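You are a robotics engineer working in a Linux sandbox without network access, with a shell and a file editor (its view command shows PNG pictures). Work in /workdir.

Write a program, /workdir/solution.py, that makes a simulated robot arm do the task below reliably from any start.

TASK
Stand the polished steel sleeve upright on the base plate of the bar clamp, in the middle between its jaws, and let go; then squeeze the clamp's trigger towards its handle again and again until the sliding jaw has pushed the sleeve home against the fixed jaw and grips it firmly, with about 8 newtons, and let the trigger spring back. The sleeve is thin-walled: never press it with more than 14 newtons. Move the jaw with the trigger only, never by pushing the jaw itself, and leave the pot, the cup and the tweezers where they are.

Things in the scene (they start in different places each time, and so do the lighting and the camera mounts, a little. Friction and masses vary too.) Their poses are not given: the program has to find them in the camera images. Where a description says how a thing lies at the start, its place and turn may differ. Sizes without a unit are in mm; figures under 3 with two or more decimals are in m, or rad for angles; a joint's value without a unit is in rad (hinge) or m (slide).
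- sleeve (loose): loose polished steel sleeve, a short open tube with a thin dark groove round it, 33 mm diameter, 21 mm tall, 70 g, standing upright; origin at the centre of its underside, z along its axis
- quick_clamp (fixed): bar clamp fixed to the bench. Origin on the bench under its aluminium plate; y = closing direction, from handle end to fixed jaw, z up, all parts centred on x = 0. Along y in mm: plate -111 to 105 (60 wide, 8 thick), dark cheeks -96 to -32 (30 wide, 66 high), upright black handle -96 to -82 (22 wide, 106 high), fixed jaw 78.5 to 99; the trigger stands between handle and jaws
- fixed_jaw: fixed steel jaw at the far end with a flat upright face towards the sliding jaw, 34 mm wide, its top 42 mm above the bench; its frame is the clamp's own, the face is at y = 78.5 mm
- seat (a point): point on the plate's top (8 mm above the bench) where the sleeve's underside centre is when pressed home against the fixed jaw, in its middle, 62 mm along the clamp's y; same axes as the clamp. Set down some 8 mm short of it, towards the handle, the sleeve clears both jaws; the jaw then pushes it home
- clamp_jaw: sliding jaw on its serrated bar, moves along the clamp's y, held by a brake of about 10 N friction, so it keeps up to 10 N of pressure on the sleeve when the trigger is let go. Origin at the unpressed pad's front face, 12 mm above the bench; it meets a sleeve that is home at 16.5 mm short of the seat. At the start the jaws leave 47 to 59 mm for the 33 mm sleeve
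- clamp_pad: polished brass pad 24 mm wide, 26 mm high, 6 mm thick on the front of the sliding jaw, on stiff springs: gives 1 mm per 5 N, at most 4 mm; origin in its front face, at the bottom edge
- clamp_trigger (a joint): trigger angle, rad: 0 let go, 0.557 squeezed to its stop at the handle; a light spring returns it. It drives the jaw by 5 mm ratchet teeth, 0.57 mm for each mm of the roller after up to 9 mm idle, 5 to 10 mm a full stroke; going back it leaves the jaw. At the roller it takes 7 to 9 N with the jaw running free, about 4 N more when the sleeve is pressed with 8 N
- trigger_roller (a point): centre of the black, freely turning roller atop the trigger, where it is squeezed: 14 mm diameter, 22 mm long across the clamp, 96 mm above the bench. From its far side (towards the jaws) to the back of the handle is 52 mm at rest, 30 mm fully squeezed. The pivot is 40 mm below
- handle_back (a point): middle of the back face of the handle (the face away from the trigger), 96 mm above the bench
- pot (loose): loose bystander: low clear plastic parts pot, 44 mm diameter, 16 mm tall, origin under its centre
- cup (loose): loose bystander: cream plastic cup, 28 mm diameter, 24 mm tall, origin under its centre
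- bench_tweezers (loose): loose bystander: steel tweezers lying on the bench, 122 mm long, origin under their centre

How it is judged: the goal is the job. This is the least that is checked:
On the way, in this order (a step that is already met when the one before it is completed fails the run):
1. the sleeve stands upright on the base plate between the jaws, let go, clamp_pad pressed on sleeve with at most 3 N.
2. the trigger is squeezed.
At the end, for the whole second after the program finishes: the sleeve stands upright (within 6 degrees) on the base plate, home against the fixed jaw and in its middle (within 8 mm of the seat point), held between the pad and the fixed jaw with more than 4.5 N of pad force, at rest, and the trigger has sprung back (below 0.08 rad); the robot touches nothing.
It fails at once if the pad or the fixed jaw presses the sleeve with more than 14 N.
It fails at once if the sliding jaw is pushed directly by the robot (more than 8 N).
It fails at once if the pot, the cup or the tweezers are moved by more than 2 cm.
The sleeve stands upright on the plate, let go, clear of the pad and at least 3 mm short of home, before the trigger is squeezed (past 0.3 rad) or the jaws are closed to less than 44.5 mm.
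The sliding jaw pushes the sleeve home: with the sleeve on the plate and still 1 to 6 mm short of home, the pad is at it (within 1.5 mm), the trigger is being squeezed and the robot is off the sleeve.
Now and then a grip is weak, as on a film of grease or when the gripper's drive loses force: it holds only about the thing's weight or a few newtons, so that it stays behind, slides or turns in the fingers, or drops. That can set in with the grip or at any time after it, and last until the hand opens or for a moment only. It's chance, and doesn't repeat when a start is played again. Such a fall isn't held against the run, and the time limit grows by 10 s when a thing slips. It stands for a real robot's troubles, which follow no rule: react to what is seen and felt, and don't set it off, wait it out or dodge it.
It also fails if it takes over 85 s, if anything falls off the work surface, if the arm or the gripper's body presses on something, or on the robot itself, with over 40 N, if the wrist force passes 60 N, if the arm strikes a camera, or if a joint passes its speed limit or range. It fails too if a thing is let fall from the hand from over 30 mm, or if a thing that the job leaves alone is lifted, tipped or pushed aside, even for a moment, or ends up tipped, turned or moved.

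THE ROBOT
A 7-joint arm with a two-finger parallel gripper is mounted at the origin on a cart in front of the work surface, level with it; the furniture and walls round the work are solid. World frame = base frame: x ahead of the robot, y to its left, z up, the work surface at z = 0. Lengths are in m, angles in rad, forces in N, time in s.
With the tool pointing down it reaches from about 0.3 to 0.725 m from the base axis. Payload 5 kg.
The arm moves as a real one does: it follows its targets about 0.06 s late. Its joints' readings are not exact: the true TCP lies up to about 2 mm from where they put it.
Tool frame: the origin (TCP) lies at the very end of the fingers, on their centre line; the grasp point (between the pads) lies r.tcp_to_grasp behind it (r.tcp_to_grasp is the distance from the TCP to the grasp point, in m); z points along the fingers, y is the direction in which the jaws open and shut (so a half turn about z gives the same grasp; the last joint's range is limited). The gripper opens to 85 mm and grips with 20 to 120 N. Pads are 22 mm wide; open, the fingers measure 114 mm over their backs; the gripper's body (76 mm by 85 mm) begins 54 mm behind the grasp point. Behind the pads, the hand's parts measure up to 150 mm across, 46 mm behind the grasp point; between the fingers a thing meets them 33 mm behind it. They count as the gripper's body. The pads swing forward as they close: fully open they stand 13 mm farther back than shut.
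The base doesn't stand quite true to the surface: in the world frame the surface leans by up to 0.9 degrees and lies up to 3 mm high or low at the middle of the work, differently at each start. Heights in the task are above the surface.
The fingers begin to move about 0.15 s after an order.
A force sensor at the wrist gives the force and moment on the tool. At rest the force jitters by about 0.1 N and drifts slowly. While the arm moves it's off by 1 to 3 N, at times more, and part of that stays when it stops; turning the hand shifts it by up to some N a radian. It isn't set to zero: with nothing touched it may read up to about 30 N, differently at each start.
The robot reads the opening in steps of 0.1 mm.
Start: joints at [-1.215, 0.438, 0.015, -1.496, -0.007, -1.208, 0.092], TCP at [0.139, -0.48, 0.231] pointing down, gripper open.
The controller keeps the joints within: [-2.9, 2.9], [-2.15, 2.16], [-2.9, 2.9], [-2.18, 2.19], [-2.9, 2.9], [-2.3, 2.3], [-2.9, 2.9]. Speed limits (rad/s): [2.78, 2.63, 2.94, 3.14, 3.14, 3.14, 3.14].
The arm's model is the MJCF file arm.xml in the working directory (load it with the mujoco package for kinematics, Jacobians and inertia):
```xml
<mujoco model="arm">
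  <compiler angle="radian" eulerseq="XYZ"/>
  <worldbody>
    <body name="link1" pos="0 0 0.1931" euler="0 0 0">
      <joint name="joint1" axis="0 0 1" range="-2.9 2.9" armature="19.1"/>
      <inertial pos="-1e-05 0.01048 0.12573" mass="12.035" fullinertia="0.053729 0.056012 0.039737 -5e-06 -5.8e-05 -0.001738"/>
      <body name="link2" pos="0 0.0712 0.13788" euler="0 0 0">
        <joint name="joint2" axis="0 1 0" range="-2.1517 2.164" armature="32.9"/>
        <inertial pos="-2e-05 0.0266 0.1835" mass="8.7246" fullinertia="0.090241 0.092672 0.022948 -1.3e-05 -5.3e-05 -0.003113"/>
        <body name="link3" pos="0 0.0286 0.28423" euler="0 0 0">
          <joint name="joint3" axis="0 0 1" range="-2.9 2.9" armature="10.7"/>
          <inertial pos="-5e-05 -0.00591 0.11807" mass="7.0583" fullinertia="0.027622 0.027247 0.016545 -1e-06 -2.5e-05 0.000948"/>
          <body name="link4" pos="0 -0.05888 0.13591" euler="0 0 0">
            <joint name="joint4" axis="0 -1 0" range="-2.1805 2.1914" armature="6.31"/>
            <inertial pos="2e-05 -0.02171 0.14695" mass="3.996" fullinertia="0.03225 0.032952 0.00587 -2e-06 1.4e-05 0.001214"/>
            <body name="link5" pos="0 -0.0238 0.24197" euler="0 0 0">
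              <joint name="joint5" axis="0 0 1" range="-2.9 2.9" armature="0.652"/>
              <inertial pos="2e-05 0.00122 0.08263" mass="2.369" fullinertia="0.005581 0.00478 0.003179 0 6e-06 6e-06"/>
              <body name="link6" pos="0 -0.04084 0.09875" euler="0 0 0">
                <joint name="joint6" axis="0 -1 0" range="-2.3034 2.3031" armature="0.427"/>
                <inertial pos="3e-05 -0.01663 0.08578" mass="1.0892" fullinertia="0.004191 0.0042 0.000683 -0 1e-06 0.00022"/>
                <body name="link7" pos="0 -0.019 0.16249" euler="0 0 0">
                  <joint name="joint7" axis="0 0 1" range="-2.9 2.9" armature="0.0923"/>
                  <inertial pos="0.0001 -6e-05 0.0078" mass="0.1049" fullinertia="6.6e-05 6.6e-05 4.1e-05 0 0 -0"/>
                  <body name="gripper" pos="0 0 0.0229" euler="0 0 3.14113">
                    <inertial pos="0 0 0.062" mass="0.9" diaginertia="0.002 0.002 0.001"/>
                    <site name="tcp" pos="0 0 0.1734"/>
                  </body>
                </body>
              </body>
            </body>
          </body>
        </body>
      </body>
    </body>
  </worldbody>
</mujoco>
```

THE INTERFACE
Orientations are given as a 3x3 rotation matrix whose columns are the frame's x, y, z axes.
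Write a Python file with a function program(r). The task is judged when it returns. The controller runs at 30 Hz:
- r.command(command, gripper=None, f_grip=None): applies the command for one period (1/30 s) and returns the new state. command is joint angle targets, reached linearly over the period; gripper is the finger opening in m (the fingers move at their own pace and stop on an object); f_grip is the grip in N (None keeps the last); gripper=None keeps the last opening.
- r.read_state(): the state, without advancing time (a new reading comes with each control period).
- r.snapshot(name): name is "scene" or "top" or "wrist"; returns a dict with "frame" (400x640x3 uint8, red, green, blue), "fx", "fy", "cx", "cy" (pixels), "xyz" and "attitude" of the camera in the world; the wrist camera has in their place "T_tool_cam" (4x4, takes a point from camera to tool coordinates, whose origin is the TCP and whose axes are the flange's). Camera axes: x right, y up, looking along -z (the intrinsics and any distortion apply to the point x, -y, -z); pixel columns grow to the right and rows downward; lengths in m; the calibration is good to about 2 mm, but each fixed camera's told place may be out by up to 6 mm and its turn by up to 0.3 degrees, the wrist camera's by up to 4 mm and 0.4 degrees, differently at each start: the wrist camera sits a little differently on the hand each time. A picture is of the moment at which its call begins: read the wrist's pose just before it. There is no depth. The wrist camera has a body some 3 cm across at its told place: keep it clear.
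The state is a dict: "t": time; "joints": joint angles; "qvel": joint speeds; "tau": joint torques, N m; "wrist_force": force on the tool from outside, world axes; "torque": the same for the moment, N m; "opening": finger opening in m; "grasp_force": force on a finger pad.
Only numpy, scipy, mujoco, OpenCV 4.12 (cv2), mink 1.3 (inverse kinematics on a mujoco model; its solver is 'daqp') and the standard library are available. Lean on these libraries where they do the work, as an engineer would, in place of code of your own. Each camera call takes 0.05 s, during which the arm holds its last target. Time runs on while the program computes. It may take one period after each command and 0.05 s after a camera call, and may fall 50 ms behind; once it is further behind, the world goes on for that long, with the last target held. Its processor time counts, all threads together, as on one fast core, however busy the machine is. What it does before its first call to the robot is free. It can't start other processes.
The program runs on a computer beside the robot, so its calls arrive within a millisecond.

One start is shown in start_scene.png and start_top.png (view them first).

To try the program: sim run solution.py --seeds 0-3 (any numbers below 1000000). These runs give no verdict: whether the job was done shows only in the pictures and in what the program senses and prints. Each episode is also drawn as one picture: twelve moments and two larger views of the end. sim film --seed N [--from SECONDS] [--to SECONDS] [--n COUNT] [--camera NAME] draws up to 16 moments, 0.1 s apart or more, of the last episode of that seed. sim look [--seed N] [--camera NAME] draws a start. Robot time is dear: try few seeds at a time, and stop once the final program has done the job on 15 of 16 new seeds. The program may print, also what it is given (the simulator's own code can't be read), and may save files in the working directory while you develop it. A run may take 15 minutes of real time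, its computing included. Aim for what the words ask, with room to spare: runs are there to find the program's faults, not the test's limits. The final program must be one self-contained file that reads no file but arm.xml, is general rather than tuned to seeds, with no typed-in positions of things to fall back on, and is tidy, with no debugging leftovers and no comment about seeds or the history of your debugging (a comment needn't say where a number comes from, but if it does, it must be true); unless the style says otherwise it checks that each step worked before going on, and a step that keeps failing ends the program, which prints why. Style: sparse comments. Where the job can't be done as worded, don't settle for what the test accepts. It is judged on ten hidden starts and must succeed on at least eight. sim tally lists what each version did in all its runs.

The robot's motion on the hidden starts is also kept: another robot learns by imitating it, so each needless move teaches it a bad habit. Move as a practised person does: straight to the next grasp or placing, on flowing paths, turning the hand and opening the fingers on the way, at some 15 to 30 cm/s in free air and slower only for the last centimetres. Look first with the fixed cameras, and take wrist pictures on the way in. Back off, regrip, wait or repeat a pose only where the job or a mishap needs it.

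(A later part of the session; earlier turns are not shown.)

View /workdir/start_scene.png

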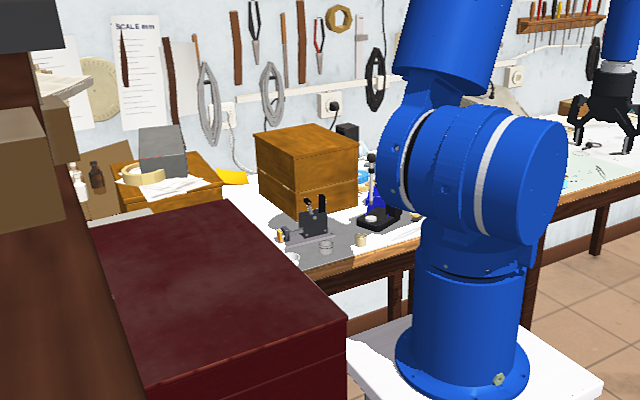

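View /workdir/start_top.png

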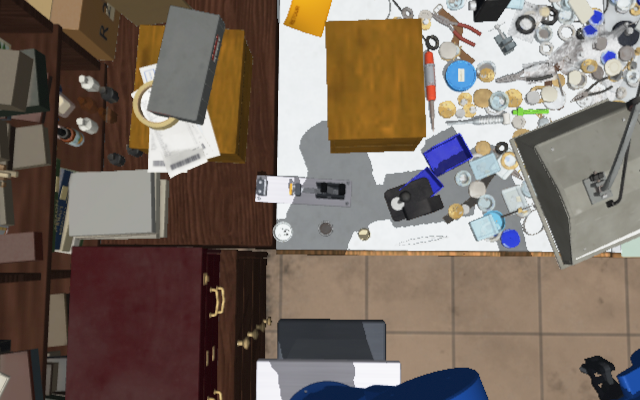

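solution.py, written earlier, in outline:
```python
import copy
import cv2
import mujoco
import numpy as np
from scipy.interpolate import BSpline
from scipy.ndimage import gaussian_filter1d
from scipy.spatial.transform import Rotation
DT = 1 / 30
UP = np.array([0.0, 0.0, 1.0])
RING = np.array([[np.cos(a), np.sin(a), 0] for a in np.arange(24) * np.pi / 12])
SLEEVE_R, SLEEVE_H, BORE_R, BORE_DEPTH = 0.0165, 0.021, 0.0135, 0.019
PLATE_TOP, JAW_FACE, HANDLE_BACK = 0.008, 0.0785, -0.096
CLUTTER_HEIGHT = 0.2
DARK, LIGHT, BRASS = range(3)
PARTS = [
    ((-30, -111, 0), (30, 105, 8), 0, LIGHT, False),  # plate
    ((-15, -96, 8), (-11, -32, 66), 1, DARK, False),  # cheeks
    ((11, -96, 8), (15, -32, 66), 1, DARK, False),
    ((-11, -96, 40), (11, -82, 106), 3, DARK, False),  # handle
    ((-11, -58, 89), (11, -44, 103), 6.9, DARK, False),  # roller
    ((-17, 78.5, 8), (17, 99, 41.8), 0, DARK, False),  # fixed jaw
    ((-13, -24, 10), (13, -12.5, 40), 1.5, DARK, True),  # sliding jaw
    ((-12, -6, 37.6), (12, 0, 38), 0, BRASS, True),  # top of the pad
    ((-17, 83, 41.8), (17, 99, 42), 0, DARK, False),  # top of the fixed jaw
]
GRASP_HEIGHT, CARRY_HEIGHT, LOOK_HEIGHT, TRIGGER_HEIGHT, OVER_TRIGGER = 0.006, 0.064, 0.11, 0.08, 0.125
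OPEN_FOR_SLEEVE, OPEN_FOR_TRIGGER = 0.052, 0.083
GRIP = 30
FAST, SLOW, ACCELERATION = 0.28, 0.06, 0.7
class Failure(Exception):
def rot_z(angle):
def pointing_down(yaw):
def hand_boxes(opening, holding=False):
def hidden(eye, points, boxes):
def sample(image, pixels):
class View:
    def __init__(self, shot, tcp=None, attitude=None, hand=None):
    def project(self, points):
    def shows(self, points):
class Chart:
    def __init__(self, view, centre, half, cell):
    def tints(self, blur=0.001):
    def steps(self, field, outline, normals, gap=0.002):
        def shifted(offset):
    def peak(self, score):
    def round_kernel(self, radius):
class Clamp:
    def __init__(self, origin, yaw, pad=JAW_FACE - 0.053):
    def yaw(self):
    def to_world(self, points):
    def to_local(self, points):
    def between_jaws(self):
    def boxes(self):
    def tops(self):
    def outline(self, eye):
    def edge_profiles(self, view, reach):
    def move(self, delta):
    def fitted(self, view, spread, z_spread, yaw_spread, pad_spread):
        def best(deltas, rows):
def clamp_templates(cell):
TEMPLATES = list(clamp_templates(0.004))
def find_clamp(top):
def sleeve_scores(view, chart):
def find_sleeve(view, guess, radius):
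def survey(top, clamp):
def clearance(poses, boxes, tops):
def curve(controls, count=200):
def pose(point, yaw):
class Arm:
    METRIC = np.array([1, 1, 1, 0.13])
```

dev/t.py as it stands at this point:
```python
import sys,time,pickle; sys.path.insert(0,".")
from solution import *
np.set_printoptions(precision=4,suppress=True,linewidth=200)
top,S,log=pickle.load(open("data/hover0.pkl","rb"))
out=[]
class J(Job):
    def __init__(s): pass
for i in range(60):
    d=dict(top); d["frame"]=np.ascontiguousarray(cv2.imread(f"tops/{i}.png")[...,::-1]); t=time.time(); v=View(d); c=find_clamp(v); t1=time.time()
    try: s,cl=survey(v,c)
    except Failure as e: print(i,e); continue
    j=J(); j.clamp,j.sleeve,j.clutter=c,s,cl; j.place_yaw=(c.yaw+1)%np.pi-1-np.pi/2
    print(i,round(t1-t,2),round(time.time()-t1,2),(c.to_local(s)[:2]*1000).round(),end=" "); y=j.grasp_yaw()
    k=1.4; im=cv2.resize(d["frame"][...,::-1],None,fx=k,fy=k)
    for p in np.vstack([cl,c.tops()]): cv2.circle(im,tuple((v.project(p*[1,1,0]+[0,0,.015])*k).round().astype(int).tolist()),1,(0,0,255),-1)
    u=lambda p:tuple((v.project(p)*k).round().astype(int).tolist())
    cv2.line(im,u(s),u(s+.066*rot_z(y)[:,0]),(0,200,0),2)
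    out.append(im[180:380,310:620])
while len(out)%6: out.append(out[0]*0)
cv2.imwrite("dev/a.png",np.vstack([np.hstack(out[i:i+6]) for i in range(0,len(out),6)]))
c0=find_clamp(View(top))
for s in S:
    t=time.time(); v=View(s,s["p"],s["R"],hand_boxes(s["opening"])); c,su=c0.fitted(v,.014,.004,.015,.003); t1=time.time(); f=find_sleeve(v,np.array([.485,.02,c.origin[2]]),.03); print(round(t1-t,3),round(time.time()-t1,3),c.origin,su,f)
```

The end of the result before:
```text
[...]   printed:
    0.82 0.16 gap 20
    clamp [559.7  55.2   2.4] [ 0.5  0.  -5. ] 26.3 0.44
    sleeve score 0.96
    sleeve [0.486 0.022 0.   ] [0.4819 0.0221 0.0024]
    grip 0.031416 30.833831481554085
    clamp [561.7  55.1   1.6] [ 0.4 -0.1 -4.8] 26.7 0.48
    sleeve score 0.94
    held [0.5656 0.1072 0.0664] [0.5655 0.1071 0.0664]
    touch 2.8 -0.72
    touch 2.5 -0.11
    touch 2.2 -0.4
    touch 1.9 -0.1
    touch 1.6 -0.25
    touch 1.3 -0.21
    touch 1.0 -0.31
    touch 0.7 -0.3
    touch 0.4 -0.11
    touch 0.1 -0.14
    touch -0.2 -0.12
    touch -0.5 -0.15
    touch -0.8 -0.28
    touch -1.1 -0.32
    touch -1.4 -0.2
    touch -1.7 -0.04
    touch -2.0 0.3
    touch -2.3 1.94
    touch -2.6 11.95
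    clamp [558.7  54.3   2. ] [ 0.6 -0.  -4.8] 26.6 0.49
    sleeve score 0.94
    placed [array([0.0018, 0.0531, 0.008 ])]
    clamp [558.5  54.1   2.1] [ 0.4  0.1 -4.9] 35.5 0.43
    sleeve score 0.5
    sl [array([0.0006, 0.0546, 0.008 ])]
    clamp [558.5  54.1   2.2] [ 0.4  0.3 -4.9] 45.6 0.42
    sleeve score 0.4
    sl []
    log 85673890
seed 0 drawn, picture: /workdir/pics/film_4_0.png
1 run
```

```bash
cd /workdir; cat > dev/plot.py <<'E'
import sys,pickle; sys.path.insert(0,".")
from solution import *
def load(k): return pickle.load(open(f"data/run_{k}.pkl","rb"))
class R0:
    def read_state(s): return {"joints":np.zeros(7)}
ARM=Arm(R0(),MODEL)
def plot(series,w=1800,h=330):
    out=[]
    for name,x,ys in series:
        im=np.full((h,w,3),255,np.uint8); lo=min(np.nanmin(y) for y in ys); hi=max(np.nanmax(y) for y in ys)+1e-9
        X=lambda v:50+(v-x.min())/np.ptp(x)*(w-60); Y=lambda v:h-20-(v-lo)/(hi-lo)*(h-40)
        for v in np.linspace(lo,hi,7): cv2.line(im,(50,int(Y(v))),(w,int(Y(v))),(225,)*3); cv2.putText(im,f"{v:.3g}",(0,int(Y(v))),0,.4,(0,0,0))
        for v in np.linspace(x.min(),x.max(),13): cv2.line(im,(int(X(v)),0),(int(X(v)),h),(225,)*3); cv2.putText(im,f"{v:.3g}",(int(X(v))-15,h-4),0,.4,(0,0,0))
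        for y,c in zip(ys,[(255,0,0),(0,140,0),(0,0,255),(0,0,0),(200,0,200)]): cv2.polylines(im,[np.c_[X(x),Y(np.nan_to_num(y,nan=lo))].astype(np.int32)],False,c,1,cv2.LINE_AA)
        cv2.putText(im,name,(60,14),0,.5,(0,0,0)); out.append(im)
    return np.vstack(out)
def arrays(log):
    g=lambda k:np.array([l[0][k] for l in log])
    return g("t"),np.array([ARM.forward(q)[0] for q in g("joints")]),np.array([ARM.forward(l[1])[0] for l in log]),g("wrist_force"),g("opening"),np.array([np.nan if l[2] is None else l[2] for l in log]),g("grasp_force")
if __name__=="__main__":
    log,shots=load(sys.argv[1]); t,p,pc,F,o,oc,gf=arrays(log); F=F-F[0]
    a,b=(float(sys.argv[2]),float(sys.argv[3])) if len(sys.argv)>3 else (0,99)
    m=(t>a)&(t<b); sp=np.r_[0,np.linalg.norm(np.diff(p,axis=0),axis=1)/np.diff(t)]
    cv2.imwrite("dev/a.png",plot([("force xyz",t[m],list(F[m].T)),("opening mm, cmd, grasp force",t[m],[o[m]*1000,oc[m]*1000,gf[m]]),("speed, z",t[m],[sp[m],p[m,2]]),("cmd-actual mm",t[m],list(1000*(pc-p)[m].T))]))
    im=[w["frame"][...,::-1] for n,_,w in shots if n=="wrist"]
    while len(im)%3: im.append(im[0]*0)
    cv2.imwrite("dev/b.png",np.vstack([np.hstack(im[i:i+3]) for i in range(0,len(im),3)]))
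E
python dev/plot.py 85673890; python - <<'E'
import sys; sys.path.insert(0,"dev")
from plot import *
log,shots=load(85673890); t,p,pc,F,o,oc,gf=arrays(log)
i0=np.flatnonzero((t>11)&(oc==0.083)&(np.roll(oc,-1)<0.083))[0]
for i in range(i0,len(t),2): print(f"{t[i]:.2f} {oc[i]*1e3:.1f} {o[i]*1e3:.1f} F {(F[i]-F[i0]).round(2)} g {gf[i]:.2f} y {1e3*(p[i]-p[i0])[1]:.2f}")
E
```

View /workdir/dev/a.png

View /workdir/dev/b.png

```text
14.68 83.0 83.0 F [0. 0. 0.] g 0.00 y 0.00
14.74 82.0 83.0 F [ 0.   -0.02 -0.06] g 0.00 y 0.00
14.81 81.0 83.0 F [0.09 0.04 0.05] g 0.00 y -0.00
14.88 80.0 82.2 F [-0.01  0.01  0.01] g 0.00 y 0.00
14.94 79.0 81.2 F [-0.06 -0.11  0.02] g 0.00 y 0.00
15.01 78.0 80.1 F [-0.12  0.    0.06] g 0.00 y 0.01
15.07 77.0 79.2 F [-0.03 -0.01  0.05] g 0.00 y -0.00
15.14 76.0 78.1 F [-0.08  0.06 -0.03] g 0.00 y -0.00
15.21 75.0 77.2 F [-0.07 -0.03 -0.05] g 0.00 y 0.00
15.28 74.0 76.2 F [ 0.03 -0.05  0.03] g 0.00 y 0.00
15.34 73.0 75.1 F [-0.1  -0.    0.01] g 0.00 y -0.00
15.41 72.0 74.2 F [ 0.   -0.07  0.13] g 0.00 y 0.00
15.47 71.0 73.1 F [-0.02 -0.04 -0.04] g 0.00 y -0.00
15.54 70.0 72.2 F [0.09 0.75 0.14] g 0.57 y 0.02
15.61 69.0 71.1 F [0.12 0.87 0.06] g 0.60 y 0.03
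15.68 68.0 70.2 F [0.37 0.95 0.14] g 0.62 y 0.03
15.74 67.0 69.2 F [0.37 1.01 0.12] g 0.63 y 0.03
15.81 66.0 68.2 F [0.25 0.91 0.09] g 0.64 y 0.03
15.88 65.0 67.2 F [0.29 1.02 0.15] g 0.65 y 0.03
15.94 64.0 66.1 F [0.28 1.17 0.04] g 0.67 y 0.03
16.01 63.0 65.2 F [0.26 1.17 0.2 ] g 0.68 y 0.03
16.07 62.0 64.2 F [0.3  1.12 0.2 ] g 0.69 y 0.03
16.14 61.0 63.2 F [0.64 4.81 0.15] g 2.45 y 0.09
16.21 60.0 62.2 F [0.74 8.02 0.13] g 3.95 y 0.16
16.27 59.0 61.2 F [0.79 7.78 0.21] g 3.86 y 0.15
16.34 58.0 60.2 F [0.85 7.76 0.13] g 3.86 y 0.15
16.41 57.0 59.3 F [0.72 7.78 0.25] g 3.86 y 0.15
16.48 56.0 58.2 F [0.8  8.03 0.21] g 3.92 y 0.15
16.54 55.0 57.3 F [0.8  7.84 0.18] g 3.89 y 0.16
16.61 54.0 56.2 F [0.94 7.92 0.07] g 3.90 y 0.15
16.68 53.0 55.2 F [0.89 7.94 0.22] g 3.90 y 0.15
16.74 52.0 54.3 F [0.91 7.88 0.16] g 3.90 y 0.16
16.81 51.0 53.2 F [0.81 8.05 0.15] g 3.91 y 0.15
16.88 50.0 52.3 F [0.97 8.01 0.15] g 3.92 y 0.16
16.94 49.0 51.2 F [0.85 7.91 0.15] g 3.92 y 0.16
17.01 48.0 50.3 F [1.03 7.92 0.21] g 3.93 y 0.16
17.07 47.0 49.2 F [0.96 8.07 0.22] g 3.94 y 0.16
17.14 46.0 48.2 F [1.05 8.09 0.25] g 3.95 y 0.16
17.21 45.0 47.3 F [1.1  8.01 0.14] g 3.96 y 0.15
17.27 44.0 46.2 F [1.06 8.08 0.16] g 3.97 y 0.16
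17.34 43.0 45.3 F [1.09 8.04 0.2 ] g 3.98 y 0.16
17.41 42.0 44.2 F [1.16 8.08 0.11] g 3.99 y 0.16
17.48 41.0 43.3 F [1.09 8.22 0.16] g 4.00 y 0.16
17.54 40.0 42.2 F [1.12 8.06 0.28] g 4.02 y 0.16
17.61 39.0 41.3 F [1.02 8.25 0.17] g 4.03 y 0.15
17.68 38.0 40.3 F [1.06 8.1  0.06] g 4.05 y 0.16
17.74 37.0 39.2 F [1.   8.13 0.18] g 4.06 y 0.16
17.81 36.0 38.3 F [1.08 8.24 0.05] g 4.08 y 0.16
17.88 35.0 37.2 F [1.13 8.25 0.02] g 4.10 y 0.16
17.94 34.0 36.3 F [1.12 8.27 0.07] g 4.12 y 0.16
18.01 33.0 35.2 F [1.15 8.33 0.06] g 4.14 y 0.16
18.07 32.0 34.3 F [1.25 8.5  0.1 ] g 4.22 y 0.17
18.14 31.0 33.3 F [ 1.   10.48  2.46] g 5.45 y 0.20
18.21 30.0 32.3 F [ 0.68 13.26  5.33] g 7.07 y 0.25
18.27 nan 31.4 F [-0.17 12.08  9.53] g 11.53 y 0.23
18.34 nan 30.5 F [-1.93 -2.34 13.48] g 18.05 y -0.06
18.41 nan 30.5 F [-1.98 -3.76 14.85] g 19.12 y -0.09
18.48 nan 30.5 F [-1.95 -3.69 14.96] g 19.09 y -0.09
18.54 nan 30.5 F [-1.96 -3.71 14.95] g 19.11 y -0.09
18.61 83.0 30.5 F [-2.08 -3.82 15.02] g 19.11 y -0.09
18.68 83.0 30.5 F [-1.95 -3.72 15.  ] g 19.11 y -0.09
18.74 83.0 36.3 F [ 0.85 -1.72  0.74] g 0.00 y -0.01
18.81 83.0 46.2 F [0.18 1.59 0.21] g 0.88 y 0.03
18.88 83.0 56.1 F [-0.01  1.41 -0.11] g 0.67 y 0.04
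18.94 83.0 65.7 F [-0.03  1.44  0.03] g 0.79 y 0.04
19.01 83.0 75.0 F [-0.09 -0.22 -0.14] g 0.00 y 0.00
19.07 83.0 82.5 F [ 0.05 -0.31  0.12] g 0.00 y -0.00
19.14 83.0 83.0 F [-0.1  -0.13 -0.05] g 0.00 y 0.01
19.26 nan 83.0 F [-0.03 -0.03 -0.02] g 0.00 y 0.00
19.32 nan 83.0 F [-0.41 -0.18 -0.62] g 0.00 y 0.00
19.39 nan 83.0 F [ 0.87  0.07 -1.23] g 0.00 y 0.05
19.46 nan 83.0 F [-0.6   0.24 -1.04] g 0.00 y -0.07
19.52 nan 83.0 F [-0.27 -0.43 -0.72] g 0.00 y -0.21
19.59 nan 83.0 F [-0.06  0.51 -0.27] g 0.00 y -0.32
19.66 nan 83.0 F [-0.11  0.61  0.81] g 0.00 y -0.40
19.73 nan 83.0 F [-0.35  0.1   1.07] g 0.00 y -0.46
```

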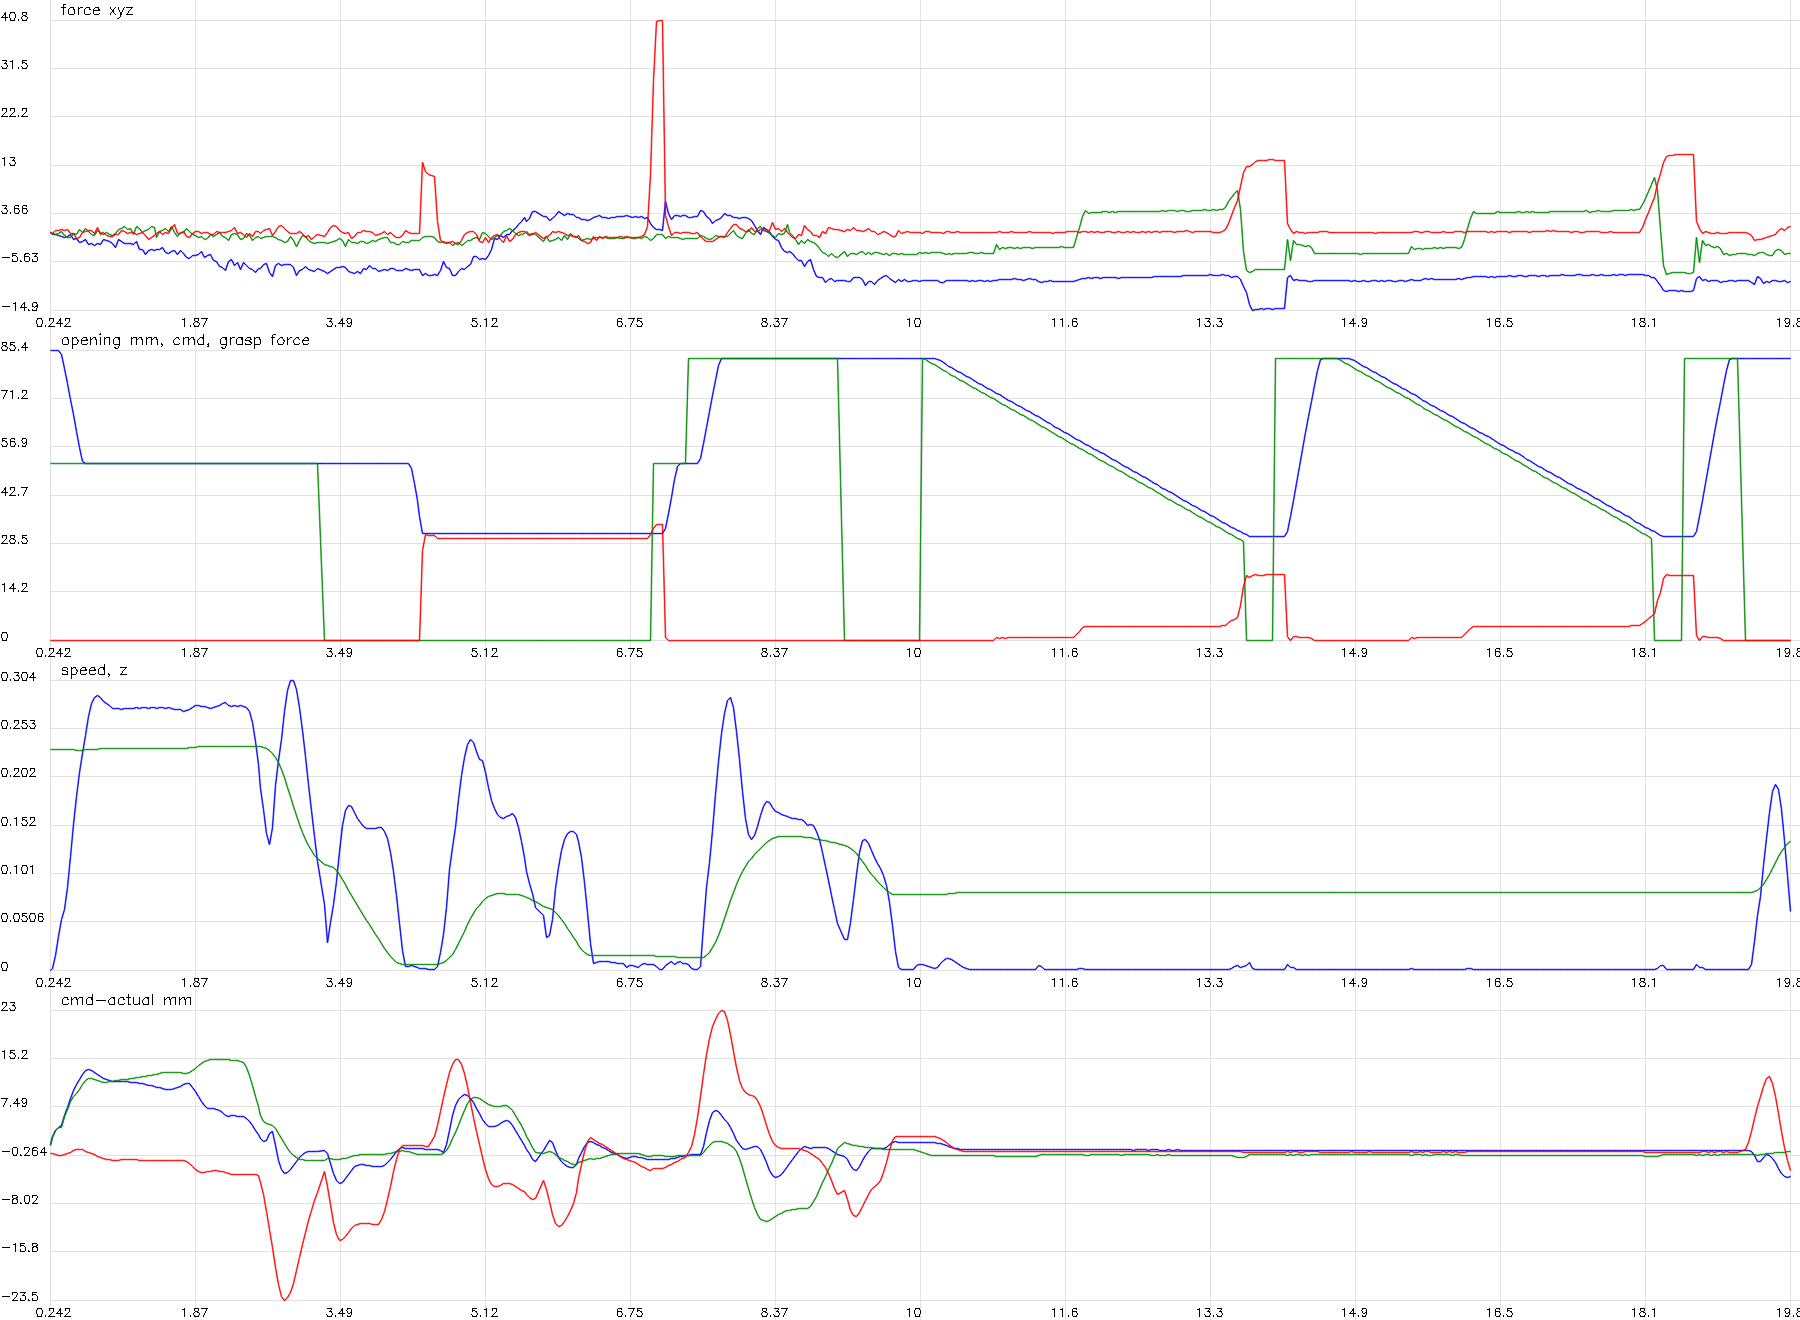

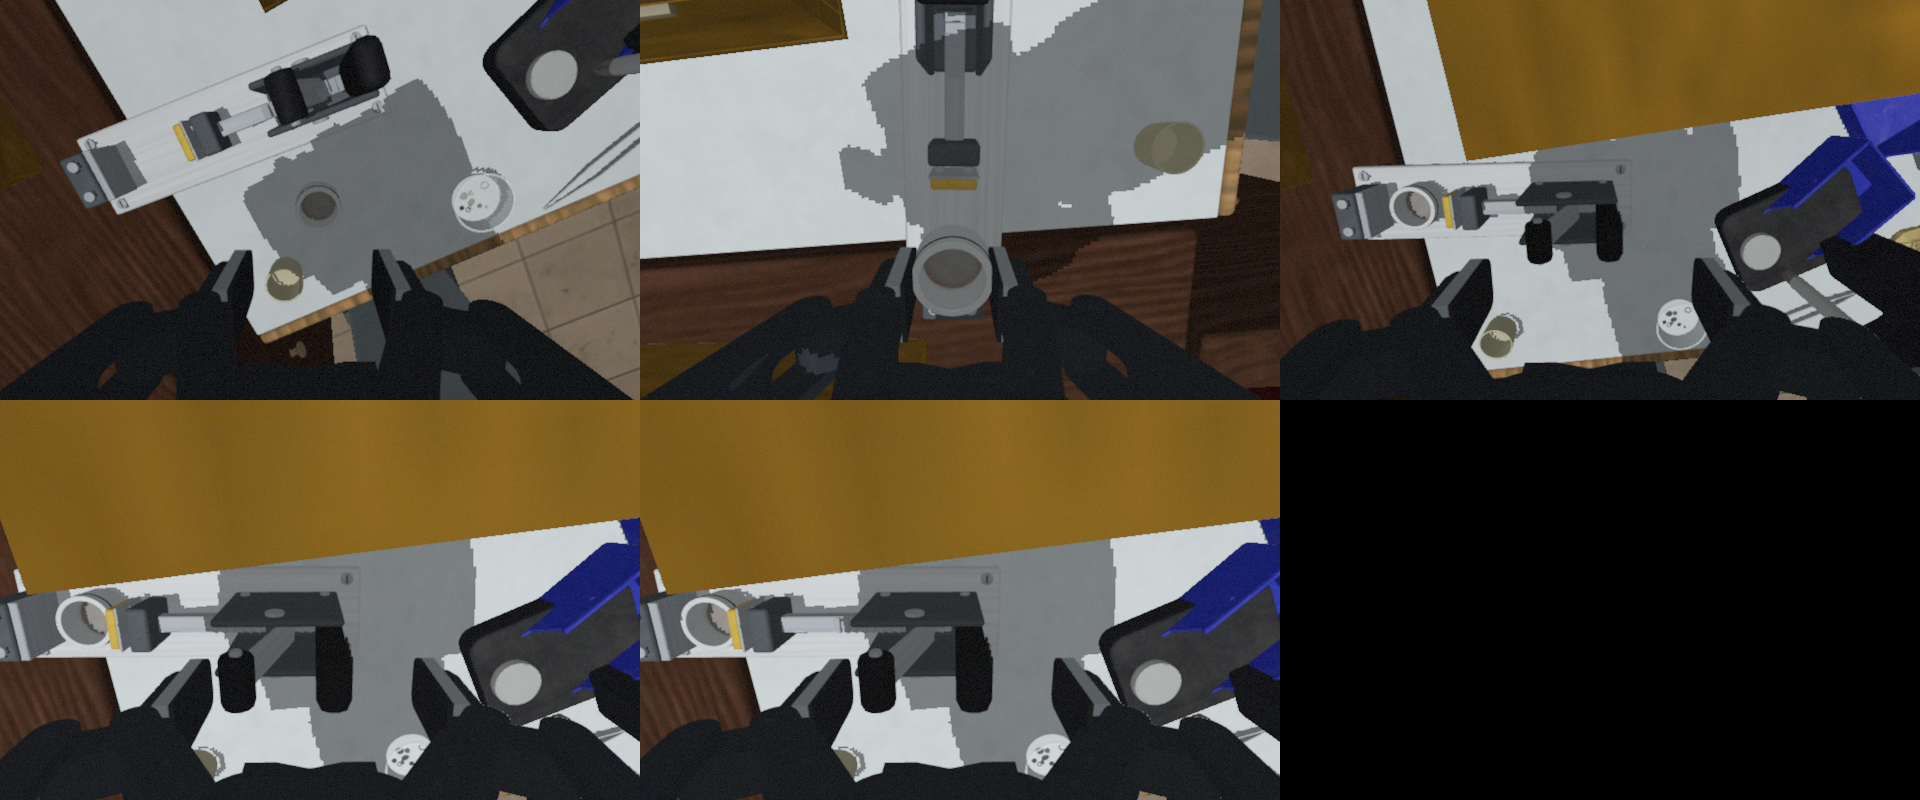

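```bash
cd /workdir; python - <<'E'
import sys; sys.path.insert(0,"dev")
from plot import *
np.set_printoptions(suppress=True)
log,shots=load(85673890); t,p,pc,F,o,oc,gf=arrays(log)
for a,b in ((3.9,4.75),(6.1,7.3)):
  for i in np.flatnonzero((t>a)&(t<b)): print(f"{t[i]:.2f} {o[i]*1e3:.1f} F {(F[i]-F[0]).round(1)} g {gf[i]:.2f} z {1e3*p[i,2]:.2f} {1e3*pc[i,2]:.2f}")
E
sed -i 's/for i in range(60):/for i in map(int,sys.argv[1:]) if len(sys.argv)>1 else range(60):/' dev/t.py;  OMP_NUM_THREADS=1 python dev/t.py 9 22 1 13 30 52 40 55 37 6 23 53 >/dev/null
```

View /workdir/dev/a.png

```text
3.92 52.0 F [-7.5 -1.4 -0.3] g 0.00 z 32.49 21.15
3.96 52.0 F [-7.3 -1.2 -0.3] g 0.00 z 27.53 16.88
3.99 52.0 F [-7.2 -1.   0.1] g 0.00 z 22.68 13.40
4.03 52.0 F [-7.4 -1.1 -0.3] g 0.00 z 18.13 10.70
4.06 52.0 F [-7.  -1.9  0.1] g 0.00 z 14.07 8.78
4.09 52.0 F [-7.  -2.  -0.6] g 0.00 z 10.71 7.81
4.12 52.0 F [-7.2 -2.3 -1. ] g 0.00 z 8.21 7.19
4.16 52.0 F [-7.2 -2.4 -0.9] g 0.00 z 6.64 7.19
4.19 52.0 F [-7.3 -1.8 -0.7] g 0.00 z 5.98 7.19
4.22 52.0 F [-6.9 -1.9  0.4] g 0.00 z 5.99 7.19
4.26 52.0 F [-7.2 -1.9 -0. ] g 0.00 z 5.97 7.19
4.29 50.6 F [-7.3 -1.6 -0.2] g 0.00 z 5.97 7.19
4.33 46.1 F [-7.2 -1.6 -0.2] g 0.00 z 5.98 7.19
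4.36 41.2 F [-7.2 -1.6 -0.3] g 0.00 z 5.98 7.19
4.39 36.3 F [-7.2 -1.6 -0.2] g 0.00 z 5.98 7.19
4.42 31.4 F [-8.3 -1.1 13.3] g 26.36 z 6.00 7.19
4.46 31.4 F [-7.9 -0.9 11.7] g 30.92 z 6.02 7.19
4.49 31.4 F [-8.2 -0.8 11. ] g 30.83 z 6.03 7.19
4.53 31.4 F [-8.2 -0.8 11. ] g 30.83 z 6.03 7.87
4.56 31.4 F [-8.1 -0.9 10.7] g 30.83 z 6.03 8.76
4.59 31.4 F [-8.3 -1.8  2.2] g 30.01 z 6.14 10.64
4.62 31.4 F [-7.4 -1.9 -1.6] g 29.79 z 6.64 13.30
4.66 31.4 F [-5.7 -1.8 -1.9] g 29.79 z 7.77 16.70
4.69 31.4 F [-6.8 -2.2 -1.8] g 29.80 z 9.76 20.83
4.72 31.4 F [-6.9 -1.9 -1.9] g 29.80 z 12.71 25.62
6.11 31.4 F [ 3.5 -0.8 -0.8] g 29.81 z 34.23 26.19
6.14 31.4 F [ 2.9 -0.9 -1.1] g 29.81 z 29.51 23.23
6.17 31.4 F [ 2.8 -1.3 -0.6] g 29.81 z 25.12 21.02
6.21 31.4 F [ 2.6 -1.5 -1.5] g 29.80 z 21.35 19.53
6.24 31.4 F [ 2.4 -1.3 -1.8] g 29.80 z 18.45 18.77
6.28 31.4 F [ 2.3 -1.2 -2. ] g 29.80 z 16.56 18.47
6.31 31.4 F [ 2.4 -1.3 -2. ] g 29.80 z 15.70 18.17
6.34 31.4 F [ 2.9 -1.1 -0.7] g 29.80 z 15.65 17.87
6.38 31.4 F [ 3.  -1.  -1.5] g 29.80 z 15.62 17.57
6.41 31.4 F [ 3.2 -0.9 -0.9] g 29.80 z 15.64 17.27
6.44 31.4 F [ 2.9 -1.  -1.1] g 29.80 z 15.63 16.97
6.47 31.4 F [ 2.9 -0.9 -0.8] g 29.80 z 15.63 16.67
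6.51 31.4 F [ 2.7 -1.2 -1. ] g 29.80 z 15.64 16.37
6.54 31.4 F [ 2.9 -1.3 -1. ] g 29.80 z 15.63 16.07
6.58 31.4 F [ 2.9 -1.2 -1.1] g 29.80 z 15.63 15.77
6.61 31.4 F [ 3.  -1.1 -1. ] g 29.80 z 15.63 15.47
6.64 31.4 F [ 3.1 -1.2 -0.9] g 29.80 z 15.63 15.17
6.67 31.4 F [ 3.1 -1.1 -0.9] g 29.80 z 15.63 14.87
6.71 31.4 F [ 3.2 -1.  -0.9] g 29.80 z 15.57 14.57
6.74 31.4 F [ 3.1 -1.  -0.9] g 29.80 z 15.45 14.27
6.78 31.4 F [ 2.9 -1.1 -1. ] g 29.80 z 15.32 13.97
6.81 31.4 F [ 3.  -1.2 -1.1] g 29.80 z 15.21 13.67
6.84 31.4 F [ 2.9 -1.  -0.9] g 29.80 z 15.15 13.37
6.88 31.4 F [ 3.  -1.2 -0.8] g 29.81 z 15.11 13.07
6.91 31.4 F [ 2.7 -0.8 -0.4] g 29.82 z 15.08 12.77
6.94 31.4 F [ 2.8 -1.   1.2] g 29.98 z 15.03 12.47
6.97 31.4 F [ 1.7 -1.6 11.2] g 31.01 z 14.85 12.17
7.01 31.4 F [ 0.9 -1.1 29.2] g 32.80 z 14.66 12.17
7.04 31.4 F [ 0.6 -0.4 40.5] g 33.89 z 14.55 12.17
7.08 31.4 F [ 0.5 -0.5 40.7] g 33.92 z 14.55 12.17
7.11 31.4 F [ 0.4 -0.4 40.8] g 33.93 z 14.55 12.17
7.14 32.7 F [ 5.9 -1.1  3.3] g 0.74 z 14.40 12.17
7.17 37.4 F [ 3.6 -0.8  1.1] g 0.00 z 14.20 12.17
7.21 42.1 F [ 2.4 -1.  -0.6] g 0.00 z 13.90 12.17
7.24 47.1 F [ 3.2 -0.9  0. ] g 0.00 z 13.71 12.17
7.28 51.2 F [ 3.3 -1.1  0. ] g 0.00 z 13.48 12.17
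```

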